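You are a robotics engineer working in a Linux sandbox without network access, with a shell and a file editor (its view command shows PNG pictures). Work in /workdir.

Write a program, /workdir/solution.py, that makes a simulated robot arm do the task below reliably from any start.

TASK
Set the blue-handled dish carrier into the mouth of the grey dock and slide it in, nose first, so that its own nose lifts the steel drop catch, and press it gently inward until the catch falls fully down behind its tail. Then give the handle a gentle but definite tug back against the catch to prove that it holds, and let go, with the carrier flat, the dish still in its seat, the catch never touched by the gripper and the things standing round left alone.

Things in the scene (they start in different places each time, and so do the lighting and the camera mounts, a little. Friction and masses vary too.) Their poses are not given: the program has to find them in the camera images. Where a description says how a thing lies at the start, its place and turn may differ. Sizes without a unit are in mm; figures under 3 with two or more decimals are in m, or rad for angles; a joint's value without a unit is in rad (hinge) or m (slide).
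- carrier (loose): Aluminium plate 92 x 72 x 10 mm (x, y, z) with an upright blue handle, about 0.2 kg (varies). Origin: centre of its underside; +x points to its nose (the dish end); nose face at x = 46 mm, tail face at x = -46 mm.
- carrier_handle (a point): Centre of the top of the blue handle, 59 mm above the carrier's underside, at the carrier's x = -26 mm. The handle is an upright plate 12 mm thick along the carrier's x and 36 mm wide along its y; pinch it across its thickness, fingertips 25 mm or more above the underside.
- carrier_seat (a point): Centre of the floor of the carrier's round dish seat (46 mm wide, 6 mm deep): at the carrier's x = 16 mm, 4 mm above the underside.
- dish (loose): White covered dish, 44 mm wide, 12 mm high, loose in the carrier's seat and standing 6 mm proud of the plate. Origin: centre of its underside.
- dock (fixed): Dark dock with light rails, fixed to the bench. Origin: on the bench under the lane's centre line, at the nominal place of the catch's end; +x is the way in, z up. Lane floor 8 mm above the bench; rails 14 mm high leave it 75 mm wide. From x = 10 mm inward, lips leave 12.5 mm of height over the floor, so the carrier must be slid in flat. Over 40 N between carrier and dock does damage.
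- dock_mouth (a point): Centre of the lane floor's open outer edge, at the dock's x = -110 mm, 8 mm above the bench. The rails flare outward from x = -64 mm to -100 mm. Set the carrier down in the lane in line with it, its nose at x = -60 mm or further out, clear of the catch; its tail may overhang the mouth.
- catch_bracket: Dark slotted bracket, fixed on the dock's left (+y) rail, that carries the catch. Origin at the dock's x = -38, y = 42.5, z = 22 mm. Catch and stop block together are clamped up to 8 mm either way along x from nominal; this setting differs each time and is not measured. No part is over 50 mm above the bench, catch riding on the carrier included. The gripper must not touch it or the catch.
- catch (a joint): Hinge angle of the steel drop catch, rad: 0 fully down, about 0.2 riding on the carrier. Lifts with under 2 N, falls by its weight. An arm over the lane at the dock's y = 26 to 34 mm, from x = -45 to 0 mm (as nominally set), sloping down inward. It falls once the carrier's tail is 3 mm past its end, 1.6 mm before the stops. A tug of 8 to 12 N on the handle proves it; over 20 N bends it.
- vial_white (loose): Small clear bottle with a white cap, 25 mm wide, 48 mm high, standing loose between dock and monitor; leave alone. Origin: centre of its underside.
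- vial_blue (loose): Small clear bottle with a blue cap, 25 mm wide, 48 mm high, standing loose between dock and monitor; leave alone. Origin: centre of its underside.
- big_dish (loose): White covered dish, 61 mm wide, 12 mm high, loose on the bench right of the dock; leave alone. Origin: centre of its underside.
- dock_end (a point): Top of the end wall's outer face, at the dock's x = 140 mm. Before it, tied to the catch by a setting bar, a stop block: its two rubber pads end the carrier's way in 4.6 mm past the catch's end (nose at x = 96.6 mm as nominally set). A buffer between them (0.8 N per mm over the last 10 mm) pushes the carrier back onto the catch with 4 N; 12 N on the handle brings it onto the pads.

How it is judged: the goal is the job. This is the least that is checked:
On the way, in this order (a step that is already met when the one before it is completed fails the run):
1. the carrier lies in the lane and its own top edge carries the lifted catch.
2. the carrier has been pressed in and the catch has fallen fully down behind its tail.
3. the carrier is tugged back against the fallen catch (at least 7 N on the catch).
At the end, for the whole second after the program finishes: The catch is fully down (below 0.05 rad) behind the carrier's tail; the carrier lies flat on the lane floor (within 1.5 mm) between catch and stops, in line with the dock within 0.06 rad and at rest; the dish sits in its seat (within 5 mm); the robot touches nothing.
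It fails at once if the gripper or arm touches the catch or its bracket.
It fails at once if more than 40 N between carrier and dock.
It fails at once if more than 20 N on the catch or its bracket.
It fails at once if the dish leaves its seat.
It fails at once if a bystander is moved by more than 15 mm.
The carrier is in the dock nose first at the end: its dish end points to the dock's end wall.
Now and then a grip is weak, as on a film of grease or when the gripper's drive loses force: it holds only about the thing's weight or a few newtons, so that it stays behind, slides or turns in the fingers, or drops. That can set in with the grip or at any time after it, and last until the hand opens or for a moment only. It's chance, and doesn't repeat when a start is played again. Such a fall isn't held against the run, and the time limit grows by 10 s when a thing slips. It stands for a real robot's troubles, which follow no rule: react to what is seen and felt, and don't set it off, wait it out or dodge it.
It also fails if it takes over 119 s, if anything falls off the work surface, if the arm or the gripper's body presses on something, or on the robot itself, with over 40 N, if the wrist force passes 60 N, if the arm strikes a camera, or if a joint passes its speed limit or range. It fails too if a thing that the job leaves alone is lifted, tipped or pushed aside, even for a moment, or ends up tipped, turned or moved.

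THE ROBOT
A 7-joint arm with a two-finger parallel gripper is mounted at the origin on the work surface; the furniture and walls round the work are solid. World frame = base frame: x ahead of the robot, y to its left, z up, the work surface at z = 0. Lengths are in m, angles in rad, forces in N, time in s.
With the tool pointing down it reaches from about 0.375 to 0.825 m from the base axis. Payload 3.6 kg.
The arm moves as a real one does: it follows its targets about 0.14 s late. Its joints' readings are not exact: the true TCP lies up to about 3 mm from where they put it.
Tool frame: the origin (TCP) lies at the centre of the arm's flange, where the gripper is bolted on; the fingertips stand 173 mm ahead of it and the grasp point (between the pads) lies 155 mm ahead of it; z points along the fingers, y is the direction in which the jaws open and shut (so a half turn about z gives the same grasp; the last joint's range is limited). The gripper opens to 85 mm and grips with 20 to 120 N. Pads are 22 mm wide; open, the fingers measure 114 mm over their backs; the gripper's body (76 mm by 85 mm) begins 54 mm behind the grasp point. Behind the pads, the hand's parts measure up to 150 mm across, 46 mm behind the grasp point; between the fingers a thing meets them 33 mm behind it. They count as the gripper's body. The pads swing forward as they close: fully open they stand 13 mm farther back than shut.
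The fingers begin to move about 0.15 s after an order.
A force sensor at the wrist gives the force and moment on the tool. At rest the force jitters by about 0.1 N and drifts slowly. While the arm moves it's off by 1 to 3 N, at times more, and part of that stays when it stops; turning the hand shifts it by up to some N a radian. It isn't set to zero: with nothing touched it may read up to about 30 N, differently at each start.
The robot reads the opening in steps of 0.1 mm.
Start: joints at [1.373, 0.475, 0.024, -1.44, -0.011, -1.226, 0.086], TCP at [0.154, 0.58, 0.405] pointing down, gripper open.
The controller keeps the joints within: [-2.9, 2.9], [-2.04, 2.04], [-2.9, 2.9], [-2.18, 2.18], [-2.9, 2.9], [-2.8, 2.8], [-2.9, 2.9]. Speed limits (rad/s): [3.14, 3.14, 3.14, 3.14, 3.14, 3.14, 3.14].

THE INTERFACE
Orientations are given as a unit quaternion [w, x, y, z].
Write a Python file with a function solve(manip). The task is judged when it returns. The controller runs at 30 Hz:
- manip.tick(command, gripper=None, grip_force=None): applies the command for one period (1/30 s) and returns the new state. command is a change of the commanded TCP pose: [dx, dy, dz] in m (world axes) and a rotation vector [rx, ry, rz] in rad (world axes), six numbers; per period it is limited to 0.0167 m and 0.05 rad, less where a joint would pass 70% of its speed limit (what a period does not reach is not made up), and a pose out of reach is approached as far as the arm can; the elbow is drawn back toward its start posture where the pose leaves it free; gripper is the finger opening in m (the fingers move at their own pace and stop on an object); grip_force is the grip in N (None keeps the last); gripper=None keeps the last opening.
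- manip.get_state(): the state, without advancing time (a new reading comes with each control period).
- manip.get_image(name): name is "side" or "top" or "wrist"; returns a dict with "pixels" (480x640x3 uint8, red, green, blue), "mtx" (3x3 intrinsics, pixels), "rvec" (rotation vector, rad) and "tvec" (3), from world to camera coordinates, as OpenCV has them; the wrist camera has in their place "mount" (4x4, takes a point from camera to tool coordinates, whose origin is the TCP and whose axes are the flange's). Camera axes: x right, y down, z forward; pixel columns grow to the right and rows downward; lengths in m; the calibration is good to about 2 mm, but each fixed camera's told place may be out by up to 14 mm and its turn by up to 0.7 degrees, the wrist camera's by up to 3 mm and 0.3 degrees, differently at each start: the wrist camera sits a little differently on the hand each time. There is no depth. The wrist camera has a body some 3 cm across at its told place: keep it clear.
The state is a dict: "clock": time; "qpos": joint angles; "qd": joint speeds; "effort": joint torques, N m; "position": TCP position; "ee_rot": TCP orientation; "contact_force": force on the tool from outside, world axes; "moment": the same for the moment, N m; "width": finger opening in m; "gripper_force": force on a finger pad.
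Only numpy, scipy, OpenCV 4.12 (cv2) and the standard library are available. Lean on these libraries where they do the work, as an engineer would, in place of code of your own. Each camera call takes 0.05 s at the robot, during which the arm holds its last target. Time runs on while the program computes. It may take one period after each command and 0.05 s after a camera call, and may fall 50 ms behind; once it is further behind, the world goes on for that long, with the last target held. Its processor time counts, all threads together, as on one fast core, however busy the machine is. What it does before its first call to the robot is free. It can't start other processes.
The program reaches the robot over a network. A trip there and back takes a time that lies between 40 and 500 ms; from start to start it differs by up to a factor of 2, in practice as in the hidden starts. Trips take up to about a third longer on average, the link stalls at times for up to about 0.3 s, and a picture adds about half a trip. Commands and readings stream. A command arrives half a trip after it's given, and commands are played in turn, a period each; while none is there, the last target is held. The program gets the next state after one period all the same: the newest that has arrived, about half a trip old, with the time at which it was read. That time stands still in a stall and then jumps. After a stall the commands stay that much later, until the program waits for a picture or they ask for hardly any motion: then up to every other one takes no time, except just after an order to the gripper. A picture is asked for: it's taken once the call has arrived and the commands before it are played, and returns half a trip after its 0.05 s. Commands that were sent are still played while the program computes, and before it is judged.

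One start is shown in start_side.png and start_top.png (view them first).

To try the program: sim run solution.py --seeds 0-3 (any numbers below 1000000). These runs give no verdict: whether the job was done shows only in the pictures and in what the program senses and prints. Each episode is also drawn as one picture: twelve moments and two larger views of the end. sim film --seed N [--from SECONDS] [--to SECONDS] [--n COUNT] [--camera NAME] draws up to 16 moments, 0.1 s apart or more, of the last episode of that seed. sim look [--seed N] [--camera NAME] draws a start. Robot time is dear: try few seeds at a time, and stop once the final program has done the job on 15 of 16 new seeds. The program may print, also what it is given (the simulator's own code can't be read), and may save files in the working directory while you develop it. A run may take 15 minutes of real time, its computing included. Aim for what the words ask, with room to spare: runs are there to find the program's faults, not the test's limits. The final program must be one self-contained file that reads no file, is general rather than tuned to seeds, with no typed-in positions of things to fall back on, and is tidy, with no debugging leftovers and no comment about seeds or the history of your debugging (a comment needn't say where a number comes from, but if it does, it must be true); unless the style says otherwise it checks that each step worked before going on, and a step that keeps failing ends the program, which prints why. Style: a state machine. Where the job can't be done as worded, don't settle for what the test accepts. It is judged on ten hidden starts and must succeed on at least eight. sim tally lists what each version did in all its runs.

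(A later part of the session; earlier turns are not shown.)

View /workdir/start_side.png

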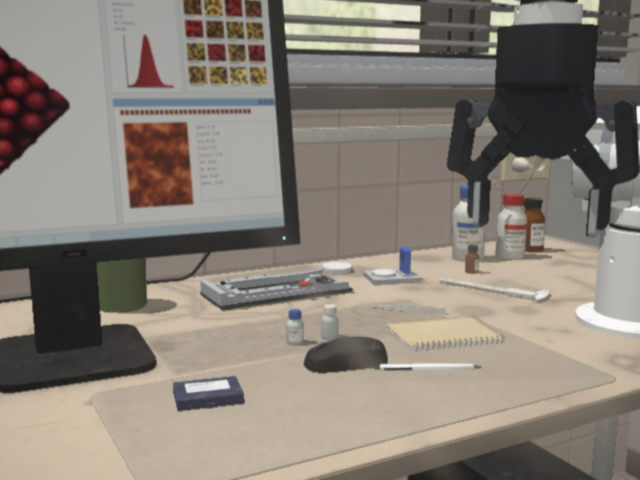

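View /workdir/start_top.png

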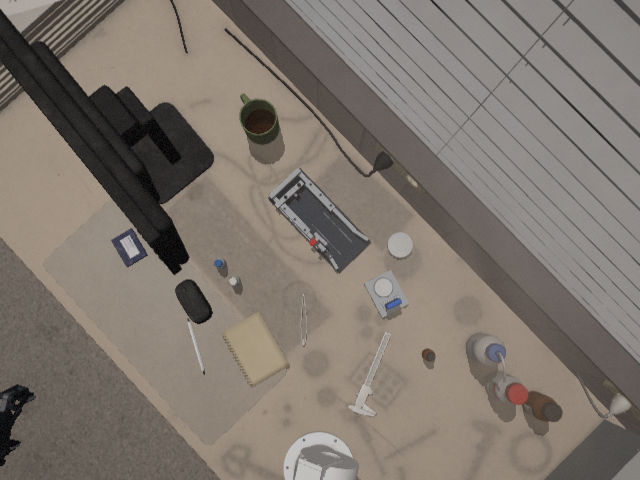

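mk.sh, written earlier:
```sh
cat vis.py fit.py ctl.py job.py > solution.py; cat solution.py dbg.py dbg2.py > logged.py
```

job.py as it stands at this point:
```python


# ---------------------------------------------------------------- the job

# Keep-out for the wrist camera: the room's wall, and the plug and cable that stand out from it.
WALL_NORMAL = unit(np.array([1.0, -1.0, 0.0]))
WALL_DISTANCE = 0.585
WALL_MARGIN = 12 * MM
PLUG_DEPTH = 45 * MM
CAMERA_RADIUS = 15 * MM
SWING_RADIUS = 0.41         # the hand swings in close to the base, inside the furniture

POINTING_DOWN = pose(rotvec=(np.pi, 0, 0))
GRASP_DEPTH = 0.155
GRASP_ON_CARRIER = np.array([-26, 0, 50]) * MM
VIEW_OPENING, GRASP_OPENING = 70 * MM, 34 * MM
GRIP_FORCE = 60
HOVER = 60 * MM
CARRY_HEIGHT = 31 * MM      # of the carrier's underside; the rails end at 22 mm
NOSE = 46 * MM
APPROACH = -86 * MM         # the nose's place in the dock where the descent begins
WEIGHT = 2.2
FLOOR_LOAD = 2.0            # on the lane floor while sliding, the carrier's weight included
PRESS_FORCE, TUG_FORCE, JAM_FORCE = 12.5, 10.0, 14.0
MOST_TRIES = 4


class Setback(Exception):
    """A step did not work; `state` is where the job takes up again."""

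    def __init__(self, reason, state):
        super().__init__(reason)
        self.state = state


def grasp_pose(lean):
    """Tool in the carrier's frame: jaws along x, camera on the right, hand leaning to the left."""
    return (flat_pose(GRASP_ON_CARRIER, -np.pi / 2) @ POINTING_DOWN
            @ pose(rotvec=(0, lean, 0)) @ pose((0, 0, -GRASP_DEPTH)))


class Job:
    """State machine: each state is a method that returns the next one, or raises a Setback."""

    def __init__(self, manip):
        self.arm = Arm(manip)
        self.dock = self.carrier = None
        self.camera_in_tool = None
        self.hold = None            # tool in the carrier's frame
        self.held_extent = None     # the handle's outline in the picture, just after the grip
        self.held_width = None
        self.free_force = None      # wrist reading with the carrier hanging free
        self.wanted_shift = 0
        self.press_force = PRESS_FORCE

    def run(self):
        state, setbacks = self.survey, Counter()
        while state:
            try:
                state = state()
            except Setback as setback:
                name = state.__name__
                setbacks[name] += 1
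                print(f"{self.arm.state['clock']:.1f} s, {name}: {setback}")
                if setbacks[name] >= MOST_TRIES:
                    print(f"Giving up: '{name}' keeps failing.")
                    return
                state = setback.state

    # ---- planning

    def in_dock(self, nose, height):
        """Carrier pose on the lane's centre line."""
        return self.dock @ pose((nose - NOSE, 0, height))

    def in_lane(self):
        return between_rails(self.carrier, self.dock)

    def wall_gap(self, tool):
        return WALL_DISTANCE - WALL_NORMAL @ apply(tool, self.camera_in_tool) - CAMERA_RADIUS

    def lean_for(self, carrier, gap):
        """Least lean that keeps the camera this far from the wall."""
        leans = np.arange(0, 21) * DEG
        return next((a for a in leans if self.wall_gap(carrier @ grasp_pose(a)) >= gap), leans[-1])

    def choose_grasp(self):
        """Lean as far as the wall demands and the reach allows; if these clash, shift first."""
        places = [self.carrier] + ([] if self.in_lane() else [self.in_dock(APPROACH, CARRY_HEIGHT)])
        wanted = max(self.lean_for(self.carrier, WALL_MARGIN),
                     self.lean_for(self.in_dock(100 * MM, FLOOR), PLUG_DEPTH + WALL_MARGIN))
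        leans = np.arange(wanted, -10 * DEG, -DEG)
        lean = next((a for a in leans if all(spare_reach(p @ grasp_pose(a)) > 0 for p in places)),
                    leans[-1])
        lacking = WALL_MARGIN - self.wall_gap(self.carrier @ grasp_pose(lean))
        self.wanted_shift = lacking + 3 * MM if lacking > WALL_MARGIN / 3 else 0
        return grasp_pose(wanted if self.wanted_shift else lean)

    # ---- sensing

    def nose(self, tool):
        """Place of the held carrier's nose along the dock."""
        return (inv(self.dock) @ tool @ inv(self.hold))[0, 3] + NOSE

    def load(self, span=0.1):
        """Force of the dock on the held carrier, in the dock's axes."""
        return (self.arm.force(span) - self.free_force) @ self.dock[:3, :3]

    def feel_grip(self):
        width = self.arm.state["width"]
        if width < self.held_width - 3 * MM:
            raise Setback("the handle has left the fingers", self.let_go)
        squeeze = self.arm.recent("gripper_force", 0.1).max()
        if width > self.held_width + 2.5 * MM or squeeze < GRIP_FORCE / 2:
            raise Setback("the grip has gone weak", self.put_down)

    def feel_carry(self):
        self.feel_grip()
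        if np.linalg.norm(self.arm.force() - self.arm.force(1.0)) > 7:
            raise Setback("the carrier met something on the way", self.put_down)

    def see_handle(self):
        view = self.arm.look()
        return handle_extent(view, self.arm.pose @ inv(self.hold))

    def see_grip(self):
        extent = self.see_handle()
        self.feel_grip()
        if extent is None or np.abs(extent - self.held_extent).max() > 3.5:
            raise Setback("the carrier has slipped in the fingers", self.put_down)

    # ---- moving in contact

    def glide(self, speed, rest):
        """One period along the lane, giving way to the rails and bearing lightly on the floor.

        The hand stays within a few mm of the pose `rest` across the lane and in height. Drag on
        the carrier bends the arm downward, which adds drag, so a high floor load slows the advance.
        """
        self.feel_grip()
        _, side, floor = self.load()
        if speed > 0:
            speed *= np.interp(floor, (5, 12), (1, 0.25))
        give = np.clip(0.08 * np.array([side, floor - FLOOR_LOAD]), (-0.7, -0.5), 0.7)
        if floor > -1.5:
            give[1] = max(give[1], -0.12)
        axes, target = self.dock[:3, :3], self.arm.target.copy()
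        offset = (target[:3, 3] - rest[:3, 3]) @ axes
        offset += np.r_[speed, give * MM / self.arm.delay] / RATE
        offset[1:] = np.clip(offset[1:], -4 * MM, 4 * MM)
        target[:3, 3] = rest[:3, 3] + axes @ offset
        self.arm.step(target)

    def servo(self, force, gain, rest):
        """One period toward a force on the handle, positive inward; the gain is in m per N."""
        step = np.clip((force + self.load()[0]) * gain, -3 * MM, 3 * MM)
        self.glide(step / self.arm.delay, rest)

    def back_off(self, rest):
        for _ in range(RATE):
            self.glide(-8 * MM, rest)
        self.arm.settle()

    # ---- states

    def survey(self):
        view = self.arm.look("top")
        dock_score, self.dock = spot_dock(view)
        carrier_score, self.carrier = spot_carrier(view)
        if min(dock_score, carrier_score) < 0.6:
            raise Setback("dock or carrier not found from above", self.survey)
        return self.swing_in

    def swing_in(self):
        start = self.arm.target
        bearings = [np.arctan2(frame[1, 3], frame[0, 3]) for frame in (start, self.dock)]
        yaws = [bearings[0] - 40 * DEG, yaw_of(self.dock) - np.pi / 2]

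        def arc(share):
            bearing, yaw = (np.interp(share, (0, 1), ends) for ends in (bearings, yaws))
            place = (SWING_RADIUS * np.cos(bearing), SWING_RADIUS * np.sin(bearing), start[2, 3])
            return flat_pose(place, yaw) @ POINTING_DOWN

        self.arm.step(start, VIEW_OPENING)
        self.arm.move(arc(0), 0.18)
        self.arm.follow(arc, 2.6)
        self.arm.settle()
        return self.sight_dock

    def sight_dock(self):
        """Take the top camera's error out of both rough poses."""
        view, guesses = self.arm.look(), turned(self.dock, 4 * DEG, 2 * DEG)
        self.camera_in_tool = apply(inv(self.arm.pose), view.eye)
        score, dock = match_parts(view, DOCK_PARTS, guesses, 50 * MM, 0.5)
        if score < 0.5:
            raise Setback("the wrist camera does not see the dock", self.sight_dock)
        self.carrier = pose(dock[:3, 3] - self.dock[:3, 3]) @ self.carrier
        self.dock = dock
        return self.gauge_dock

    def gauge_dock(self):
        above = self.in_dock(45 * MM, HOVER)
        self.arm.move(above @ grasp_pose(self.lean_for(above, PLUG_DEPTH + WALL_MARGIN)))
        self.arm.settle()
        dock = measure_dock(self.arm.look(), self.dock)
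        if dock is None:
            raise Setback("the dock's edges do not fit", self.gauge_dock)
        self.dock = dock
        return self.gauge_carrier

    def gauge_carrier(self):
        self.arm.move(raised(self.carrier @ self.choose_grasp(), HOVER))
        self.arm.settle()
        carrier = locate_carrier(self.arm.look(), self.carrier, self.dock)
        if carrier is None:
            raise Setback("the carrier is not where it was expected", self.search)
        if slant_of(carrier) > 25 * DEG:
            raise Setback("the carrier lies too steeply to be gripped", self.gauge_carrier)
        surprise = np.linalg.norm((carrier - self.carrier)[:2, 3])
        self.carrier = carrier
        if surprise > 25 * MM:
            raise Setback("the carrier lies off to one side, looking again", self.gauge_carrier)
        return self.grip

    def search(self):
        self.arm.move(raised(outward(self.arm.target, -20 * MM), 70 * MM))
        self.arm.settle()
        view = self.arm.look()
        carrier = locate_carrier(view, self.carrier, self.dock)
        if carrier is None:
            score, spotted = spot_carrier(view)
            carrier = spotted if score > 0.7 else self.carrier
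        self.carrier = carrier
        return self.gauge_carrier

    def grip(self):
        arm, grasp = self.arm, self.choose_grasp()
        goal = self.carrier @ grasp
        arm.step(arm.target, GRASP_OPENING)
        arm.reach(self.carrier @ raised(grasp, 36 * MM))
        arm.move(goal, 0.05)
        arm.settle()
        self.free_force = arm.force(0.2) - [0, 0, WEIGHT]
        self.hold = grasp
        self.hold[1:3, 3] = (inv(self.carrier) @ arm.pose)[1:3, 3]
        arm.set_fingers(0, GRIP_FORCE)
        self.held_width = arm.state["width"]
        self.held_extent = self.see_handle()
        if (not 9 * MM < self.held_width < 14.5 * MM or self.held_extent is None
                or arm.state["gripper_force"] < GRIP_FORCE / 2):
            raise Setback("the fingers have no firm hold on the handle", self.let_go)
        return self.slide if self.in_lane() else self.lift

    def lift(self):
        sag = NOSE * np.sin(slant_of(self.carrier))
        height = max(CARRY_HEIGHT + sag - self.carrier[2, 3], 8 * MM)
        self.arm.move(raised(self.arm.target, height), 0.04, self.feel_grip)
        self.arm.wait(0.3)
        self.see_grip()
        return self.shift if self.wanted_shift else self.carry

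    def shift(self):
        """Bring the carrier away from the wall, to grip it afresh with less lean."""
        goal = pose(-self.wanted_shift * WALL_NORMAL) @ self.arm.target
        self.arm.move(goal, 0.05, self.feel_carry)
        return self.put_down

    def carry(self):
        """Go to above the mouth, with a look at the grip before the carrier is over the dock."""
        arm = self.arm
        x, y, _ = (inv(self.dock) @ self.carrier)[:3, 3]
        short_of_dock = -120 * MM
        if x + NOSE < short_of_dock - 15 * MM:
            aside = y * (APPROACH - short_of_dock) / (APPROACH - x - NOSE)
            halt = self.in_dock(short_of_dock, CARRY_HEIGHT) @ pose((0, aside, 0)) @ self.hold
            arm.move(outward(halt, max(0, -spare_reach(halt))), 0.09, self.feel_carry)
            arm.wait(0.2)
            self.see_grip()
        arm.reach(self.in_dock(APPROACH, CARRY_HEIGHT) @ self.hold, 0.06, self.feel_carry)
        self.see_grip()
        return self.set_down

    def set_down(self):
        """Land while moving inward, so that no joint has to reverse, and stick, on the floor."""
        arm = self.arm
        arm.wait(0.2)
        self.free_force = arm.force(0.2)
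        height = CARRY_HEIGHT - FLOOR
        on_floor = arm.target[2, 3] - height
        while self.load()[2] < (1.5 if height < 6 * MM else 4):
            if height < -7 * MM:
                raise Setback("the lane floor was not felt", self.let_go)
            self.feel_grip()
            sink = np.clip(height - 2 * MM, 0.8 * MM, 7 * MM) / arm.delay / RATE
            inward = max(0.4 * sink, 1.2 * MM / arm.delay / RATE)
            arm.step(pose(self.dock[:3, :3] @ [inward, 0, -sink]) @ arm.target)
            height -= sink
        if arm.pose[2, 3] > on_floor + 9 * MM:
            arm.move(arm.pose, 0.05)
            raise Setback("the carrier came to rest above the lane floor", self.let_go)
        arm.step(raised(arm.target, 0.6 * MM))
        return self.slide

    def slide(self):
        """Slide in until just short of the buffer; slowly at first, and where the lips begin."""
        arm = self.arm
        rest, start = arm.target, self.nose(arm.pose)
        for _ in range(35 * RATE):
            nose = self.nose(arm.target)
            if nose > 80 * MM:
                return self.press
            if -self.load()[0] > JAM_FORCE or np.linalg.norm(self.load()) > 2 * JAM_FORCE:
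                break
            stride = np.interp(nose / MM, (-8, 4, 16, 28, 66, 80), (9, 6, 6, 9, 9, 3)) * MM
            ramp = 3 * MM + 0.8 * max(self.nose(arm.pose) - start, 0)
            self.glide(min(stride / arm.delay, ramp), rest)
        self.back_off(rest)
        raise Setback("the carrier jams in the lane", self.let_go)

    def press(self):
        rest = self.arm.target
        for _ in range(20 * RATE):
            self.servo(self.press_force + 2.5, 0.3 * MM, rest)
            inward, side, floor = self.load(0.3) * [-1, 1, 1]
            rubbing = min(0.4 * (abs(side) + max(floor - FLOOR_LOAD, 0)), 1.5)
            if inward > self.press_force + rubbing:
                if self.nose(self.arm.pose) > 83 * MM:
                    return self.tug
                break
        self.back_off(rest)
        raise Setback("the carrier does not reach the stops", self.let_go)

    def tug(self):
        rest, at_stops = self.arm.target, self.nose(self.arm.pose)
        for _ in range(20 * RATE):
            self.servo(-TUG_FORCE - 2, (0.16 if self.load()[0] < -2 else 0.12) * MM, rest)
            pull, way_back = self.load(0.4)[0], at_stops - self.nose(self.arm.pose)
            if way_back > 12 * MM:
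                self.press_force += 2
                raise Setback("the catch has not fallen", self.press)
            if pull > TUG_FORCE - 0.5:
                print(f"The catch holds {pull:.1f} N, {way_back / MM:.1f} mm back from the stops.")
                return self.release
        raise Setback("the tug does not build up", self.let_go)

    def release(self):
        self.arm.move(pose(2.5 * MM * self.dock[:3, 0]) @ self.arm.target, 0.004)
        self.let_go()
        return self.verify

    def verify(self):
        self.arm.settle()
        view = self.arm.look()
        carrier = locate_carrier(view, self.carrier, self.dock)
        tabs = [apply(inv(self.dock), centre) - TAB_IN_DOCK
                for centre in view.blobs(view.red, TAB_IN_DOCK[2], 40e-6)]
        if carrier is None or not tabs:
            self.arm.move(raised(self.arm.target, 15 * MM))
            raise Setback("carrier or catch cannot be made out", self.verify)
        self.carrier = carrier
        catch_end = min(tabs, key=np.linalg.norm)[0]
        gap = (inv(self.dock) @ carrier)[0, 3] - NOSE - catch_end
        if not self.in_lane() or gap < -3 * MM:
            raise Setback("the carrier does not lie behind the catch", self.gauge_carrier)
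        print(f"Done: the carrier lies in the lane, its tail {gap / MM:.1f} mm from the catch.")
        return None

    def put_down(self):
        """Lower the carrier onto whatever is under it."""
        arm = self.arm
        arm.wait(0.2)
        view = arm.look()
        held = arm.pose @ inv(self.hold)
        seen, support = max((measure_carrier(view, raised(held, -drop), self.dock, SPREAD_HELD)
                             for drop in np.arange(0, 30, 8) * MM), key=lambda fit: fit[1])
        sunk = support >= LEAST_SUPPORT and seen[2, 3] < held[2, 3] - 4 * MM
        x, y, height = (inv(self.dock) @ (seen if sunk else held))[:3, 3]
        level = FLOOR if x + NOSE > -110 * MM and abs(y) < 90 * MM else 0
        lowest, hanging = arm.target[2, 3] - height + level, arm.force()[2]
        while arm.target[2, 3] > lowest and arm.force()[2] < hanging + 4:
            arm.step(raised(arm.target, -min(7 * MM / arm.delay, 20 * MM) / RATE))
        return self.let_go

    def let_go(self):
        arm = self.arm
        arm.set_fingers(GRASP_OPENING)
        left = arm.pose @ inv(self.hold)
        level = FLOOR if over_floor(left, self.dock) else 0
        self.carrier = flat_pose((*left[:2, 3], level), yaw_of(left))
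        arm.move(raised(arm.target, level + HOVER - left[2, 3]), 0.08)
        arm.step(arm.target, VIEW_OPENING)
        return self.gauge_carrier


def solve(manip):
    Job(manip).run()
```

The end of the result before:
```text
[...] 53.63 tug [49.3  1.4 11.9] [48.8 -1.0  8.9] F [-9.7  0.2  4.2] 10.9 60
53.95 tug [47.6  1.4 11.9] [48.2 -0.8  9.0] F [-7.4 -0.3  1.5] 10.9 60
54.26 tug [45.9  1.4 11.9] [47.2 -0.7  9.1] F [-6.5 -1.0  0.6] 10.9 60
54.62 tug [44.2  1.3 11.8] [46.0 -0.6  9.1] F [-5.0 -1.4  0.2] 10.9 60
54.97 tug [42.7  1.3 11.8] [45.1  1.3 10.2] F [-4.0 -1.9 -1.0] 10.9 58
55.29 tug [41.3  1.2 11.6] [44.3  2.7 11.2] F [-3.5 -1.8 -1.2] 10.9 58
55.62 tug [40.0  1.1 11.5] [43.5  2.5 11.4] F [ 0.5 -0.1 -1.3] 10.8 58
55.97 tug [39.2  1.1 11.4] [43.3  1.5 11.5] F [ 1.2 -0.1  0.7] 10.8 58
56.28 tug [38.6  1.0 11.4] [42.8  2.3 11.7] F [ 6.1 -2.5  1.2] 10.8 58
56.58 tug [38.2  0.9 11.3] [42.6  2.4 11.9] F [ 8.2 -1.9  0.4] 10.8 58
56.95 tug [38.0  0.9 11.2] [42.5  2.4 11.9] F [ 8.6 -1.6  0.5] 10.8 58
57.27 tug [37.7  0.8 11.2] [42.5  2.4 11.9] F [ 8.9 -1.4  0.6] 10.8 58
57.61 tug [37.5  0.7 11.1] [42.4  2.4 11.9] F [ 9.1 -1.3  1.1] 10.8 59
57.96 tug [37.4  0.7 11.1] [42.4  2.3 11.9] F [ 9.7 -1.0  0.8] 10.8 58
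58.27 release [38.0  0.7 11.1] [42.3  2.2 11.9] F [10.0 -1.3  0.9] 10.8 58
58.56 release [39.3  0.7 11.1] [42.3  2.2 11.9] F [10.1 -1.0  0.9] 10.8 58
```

```bash
cd /workdir; python3 - <<'E'
s=open('job.py').read()
s=s.replace("FLOOR_LOAD = 2.0            # on the lane floor while sliding, the carrier's weight included","SLIDE_LOAD, PRESS_LOAD = 2.3, 4.0       # on the lane floor, the carrier's weight included")
s=s.replace("def glide(self, speed, rest):","def glide(self, speed, rest, floor_load=SLIDE_LOAD):").replace("[side, floor - FLOOR_LOAD]","[side, floor - floor_load]")
s=s.replace("if floor > -1.5:","if speed > 0 and floor > -1.5:").replace("self.glide(step / self.arm.delay, rest)","self.glide(step / self.arm.delay, rest, PRESS_LOAD)").replace("floor - FLOOR_LOAD","floor - SLIDE_LOAD")
open('job.py','w').write(s)
E
sh mk.sh; sim run logged.py --seeds 100-105
```

```text
seed 100: ran (68.76 s, 1.33 s of it while the program computed)
  peaks (forces smoothed over 0.04 s; joint_speed as a share of its limit): {'wrist_N': 6.16, 'joint_speed': 0.24}
  printed:
    20.7 s, lift: the carrier has slipped in the fingers
    33.5 s, lift: the carrier has slipped in the fingers
    45.0 s, grip: the fingers have no firm hold on the handle
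    54.5 s, lift: the carrier has slipped in the fingers
    67.3 s, lift: the carrier has slipped in the fingers
    Giving up: 'lift' keeps failing.
    survey 0 sight_dock 6 gauge_dock 6 gauge_carrier 10 grip 14 lift 19 put_down 21 (66 [-0.2 -0.6  0.4] 0.6) (66 [-0.2 -0.6  8.3] 0.6) (65 [-0.2 -0.6 16.3] 0.6) (50 [-0.9  1.8 15.4] 2.7) let_go 24 gauge_carrier 26 grip 27 lift 32 put_down 33 (66 [-0.3 -0.4  0.4] 0.5) (66 [-0.3 -0.4  8.4] 0.5) (65 [-0.2 -0.3 16.3] 0.9) (50 [-1.   2.  15.4] 2.9) let_go 37 gauge_carrier 38 grip 40 let_go 45 gauge_carrier 47 grip 48 lift 53 put_down 55 (62 [-0.3 -0.4  0.4] 0.5) (62 [-0.3 -0.4  8.4] 0.5) (62 [-0.2 -0.3 16.3] 0.9) (49 [-1.   2.  15.4] 2.9) let_go 58 gauge_carrier 60 grip 61 lift 66
    trip 0.25 lean 0 q4 -1.955 gap 0.021
    
    /workdir/d/r523332.pkl
seed 101: ran (100.09 s, 0.91 s of it while the program computed)
  peaks (forces smoothed over 0.04 s; joint_speed as a share of its limit): {'wrist_N': 32.57, 'joint_speed': 0.23}
  printed:
    39.3 s, slide: the carrier jams in the lane
    The catch holds 9.5 N, 5.7 mm back from the stops.
    Done: the carrier lies in the lane, its tail 0.1 mm from the catch.
    survey 0 sight_dock 6 gauge_dock 7 gauge_carrier 12 grip 16 lift 21 carry 23 set_down 28 slide 34 let_go 39 gauge_carrier 41 grip 43 lift 49 carry 50 set_down 53 slide 59 press 73 tug 81 release 94 let_go 95 verify 97
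    trip 0.36 lean 0 q4 -2.000 gap 0.012
    set_down [-1.  -0.6 -0.4]..[0.5 1.2 3.4] | slide [-24.9  -0.7  -0.8]..[ 0.4 10.8 21. ] | press [-14.2  -0.3  -0.6]..[0.4 3.7 8. ] | tug [-14.3  -8.5  -5.4]..[ 9.7  2.7 12.1] | release [ 9.4 -8.9  2.3]..[10.1 -8.2  4.3] | verify [-0.2 -0.9  2.3]..[1.1 0.3 3.1]
    /workdir/d/r536997.pkl
seed 102: ran (96.93 s, 0.6 s of it while the program computed)
  peaks (forces smoothed over 0.04 s; joint_speed as a share of its limit): {'wrist_N': 27.63, 'joint_speed': 0.3}
  printed:
    37.2 s, slide: the carrier jams in the lane
    The catch holds 9.5 N, 5.7 mm back from the stops.
    Done: the carrier lies in the lane, its tail 0.0 mm from the catch.
    survey 0 sight_dock 6 gauge_dock 6 gauge_carrier 11 grip 15 lift 21 carry 22 set_down 28 slide 34 let_go 37 gauge_carrier 39 grip 41 lift 46 carry 48 set_down 50 slide 58 press 71 tug 80 release 91 let_go 92 verify 94
    trip 0.33 lean 0 q4 -2.078 gap 0.135
    set_down [-2.1 -0.5 -0.6]..[0.6 0.7 3.9] | slide [-8.  -0.7 -0.8]..[ 0.5  5.4 28.6] | press [-14.4  -0.4  -0.6]..[0.2 3.9 9.1] | tug [-14.7  -7.   -9. ]..[ 9.8  3.6 12.6] | release [ 9.5 -4.7  2. ]..[10.2 -4.   2.6] | verify [-0.9 -0.3  2. ]..[0.1 0.4 3.3]
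    /workdir/d/r531936.pkl
seed 103: ran (102.21 s, 0.76 s of it while the program computed)
  peaks (forces smoothed over 0.04 s; joint_speed as a share of its limit): {'wrist_N': 15.53, 'joint_speed': 0.24}
  printed:
    The catch holds 9.5 N, 5.8 mm back from the stops.
    69.0 s, verify: the carrier does not lie behind the catch
    The catch holds 9.5 N, 5.9 mm back from the stops.
    Done: the carrier lies in the lane, its tail 0.2 mm from the catch.
    survey 0 sight_dock 6 gauge_dock 7 gauge_carrier 10 grip 15 lift 20 carry 22 set_down 27 slide 32 press 44 tug 54 release 65 let_go 66 verify 68 gauge_carrier 69 grip 71 slide 76 press 76 tug 84 release 97 let_go 98 verify 99
    trip 0.27 lean 0 q4 -2.010 gap 0.017
    set_down [-0.8 -0.5 -0.6]..[0.5 1.  3.8] | slide [-3.2 -0.7 -0.9]..[ 0.7  4.4 10.3] | press [-14.4  -2.7  -0.8]..[7.8 4.5 8.9] | tug [-14.5  -8.3  -4. ]..[10.   2.2 11.4] | release [ 9.5 -8.5  2.3]..[10.1 -7.9  3.2] | verify [-0.4 -0.8  1.5]..[0.7 0.4 3. ]
    /workdir/d/r542711.pkl
seed 104: ran (87.65 s, 0.77 s of it while the program computed)
  peaks (forces smoothed over 0.04 s; joint_speed as a share of its limit): {'wrist_N': 32.72, 'joint_speed': 0.24}
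  printed:
    36.5 s, slide: the carrier jams in the lane
    The catch holds 9.5 N, 5.9 mm back from the stops.
    Done: the carrier lies in the lane, its tail 0.3 mm from the catch.
    survey 0 sight_dock 6 gauge_dock 6 gauge_carrier 11 grip 14 lift 20 carry 22 set_down 26 slide 32 let_go 37 gauge_carrier 38 grip 40 lift 45 carry 47 set_down 49 slide 53 press 67 tug 73 release 83 let_go 83 verify 85
    trip 0.30 lean 0 q4 -2.125 gap 0.116
    set_down [-2.4 -0.6 -0.5]..[0.4 0.7 4.3] | slide [-21.4  -1.1  -0.4]..[ 0.2 10.5 25.3] | press [-14.8  -0.8   2.4]..[-1.4  2.6 10. ] | tug [-14.8  -3.8 -19.6]..[10.   2.7 13. ] | release [ 9.9 -3.2 -4.5]..[10.4 -2.7 -4. ] | verify [-0.7 -1.1  1.3]..[0.5 0.1 2.6]
    /workdir/d/r503153.pkl
seed 105: ran (90.93 s, 0.74 s of it while the program computed)
  peaks (forces smoothed over 0.04 s; joint_speed as a share of its limit): {'wrist_N': 24.84, 'joint_speed': 0.24}
  printed:
    38.2 s, slide: the carrier jams in the lane
    The catch holds 9.5 N, 5.7 mm back from the stops.
    Done: the carrier lies in the lane, its tail 0.3 mm from the catch.
    survey 0 sight_dock 6 gauge_dock 6 gauge_carrier 10 grip 15 lift 20 carry 22 set_down 27 slide 33 let_go 38 gauge_carrier 40 grip 41 lift 47 carry 48 set_down 51 slide 55 press 68 tug 74 release 85 let_go 86 verify 88
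    trip 0.29 lean 0 q4 -2.046 gap 0.067
    set_down [-1.8 -0.5 -0.6]..[0.6 0.8 3.9] | slide [-15.7  -0.7  -0.8]..[ 0.6 11.2 19. ] | press [-14.7  -0.2   0. ]..[-0.2  4.9  9.1] | tug [-15.   -7.2  -5.1]..[ 9.9  4.7 15.2] | release [ 9.8 -5.6  2. ]..[10.2 -5.2  2.5] | verify [-0.2 -0.5  1.3]..[0.6 0.7 2.2]
    /workdir/d/r528731.pkl
seed 100 drawn, picture: /workdir/pics/film_14_100.png
seed 101 drawn, picture: /workdir/pics/film_14_101.png
seed 102 drawn, picture: /workdir/pics/film_14_102.png
seed 103 drawn, picture: /workdir/pics/film_14_103.png
seed 104 drawn, picture: /workdir/pics/film_14_104.png
seed 105 drawn, picture: /workdir/pics/film_14_105.png
6 run
```

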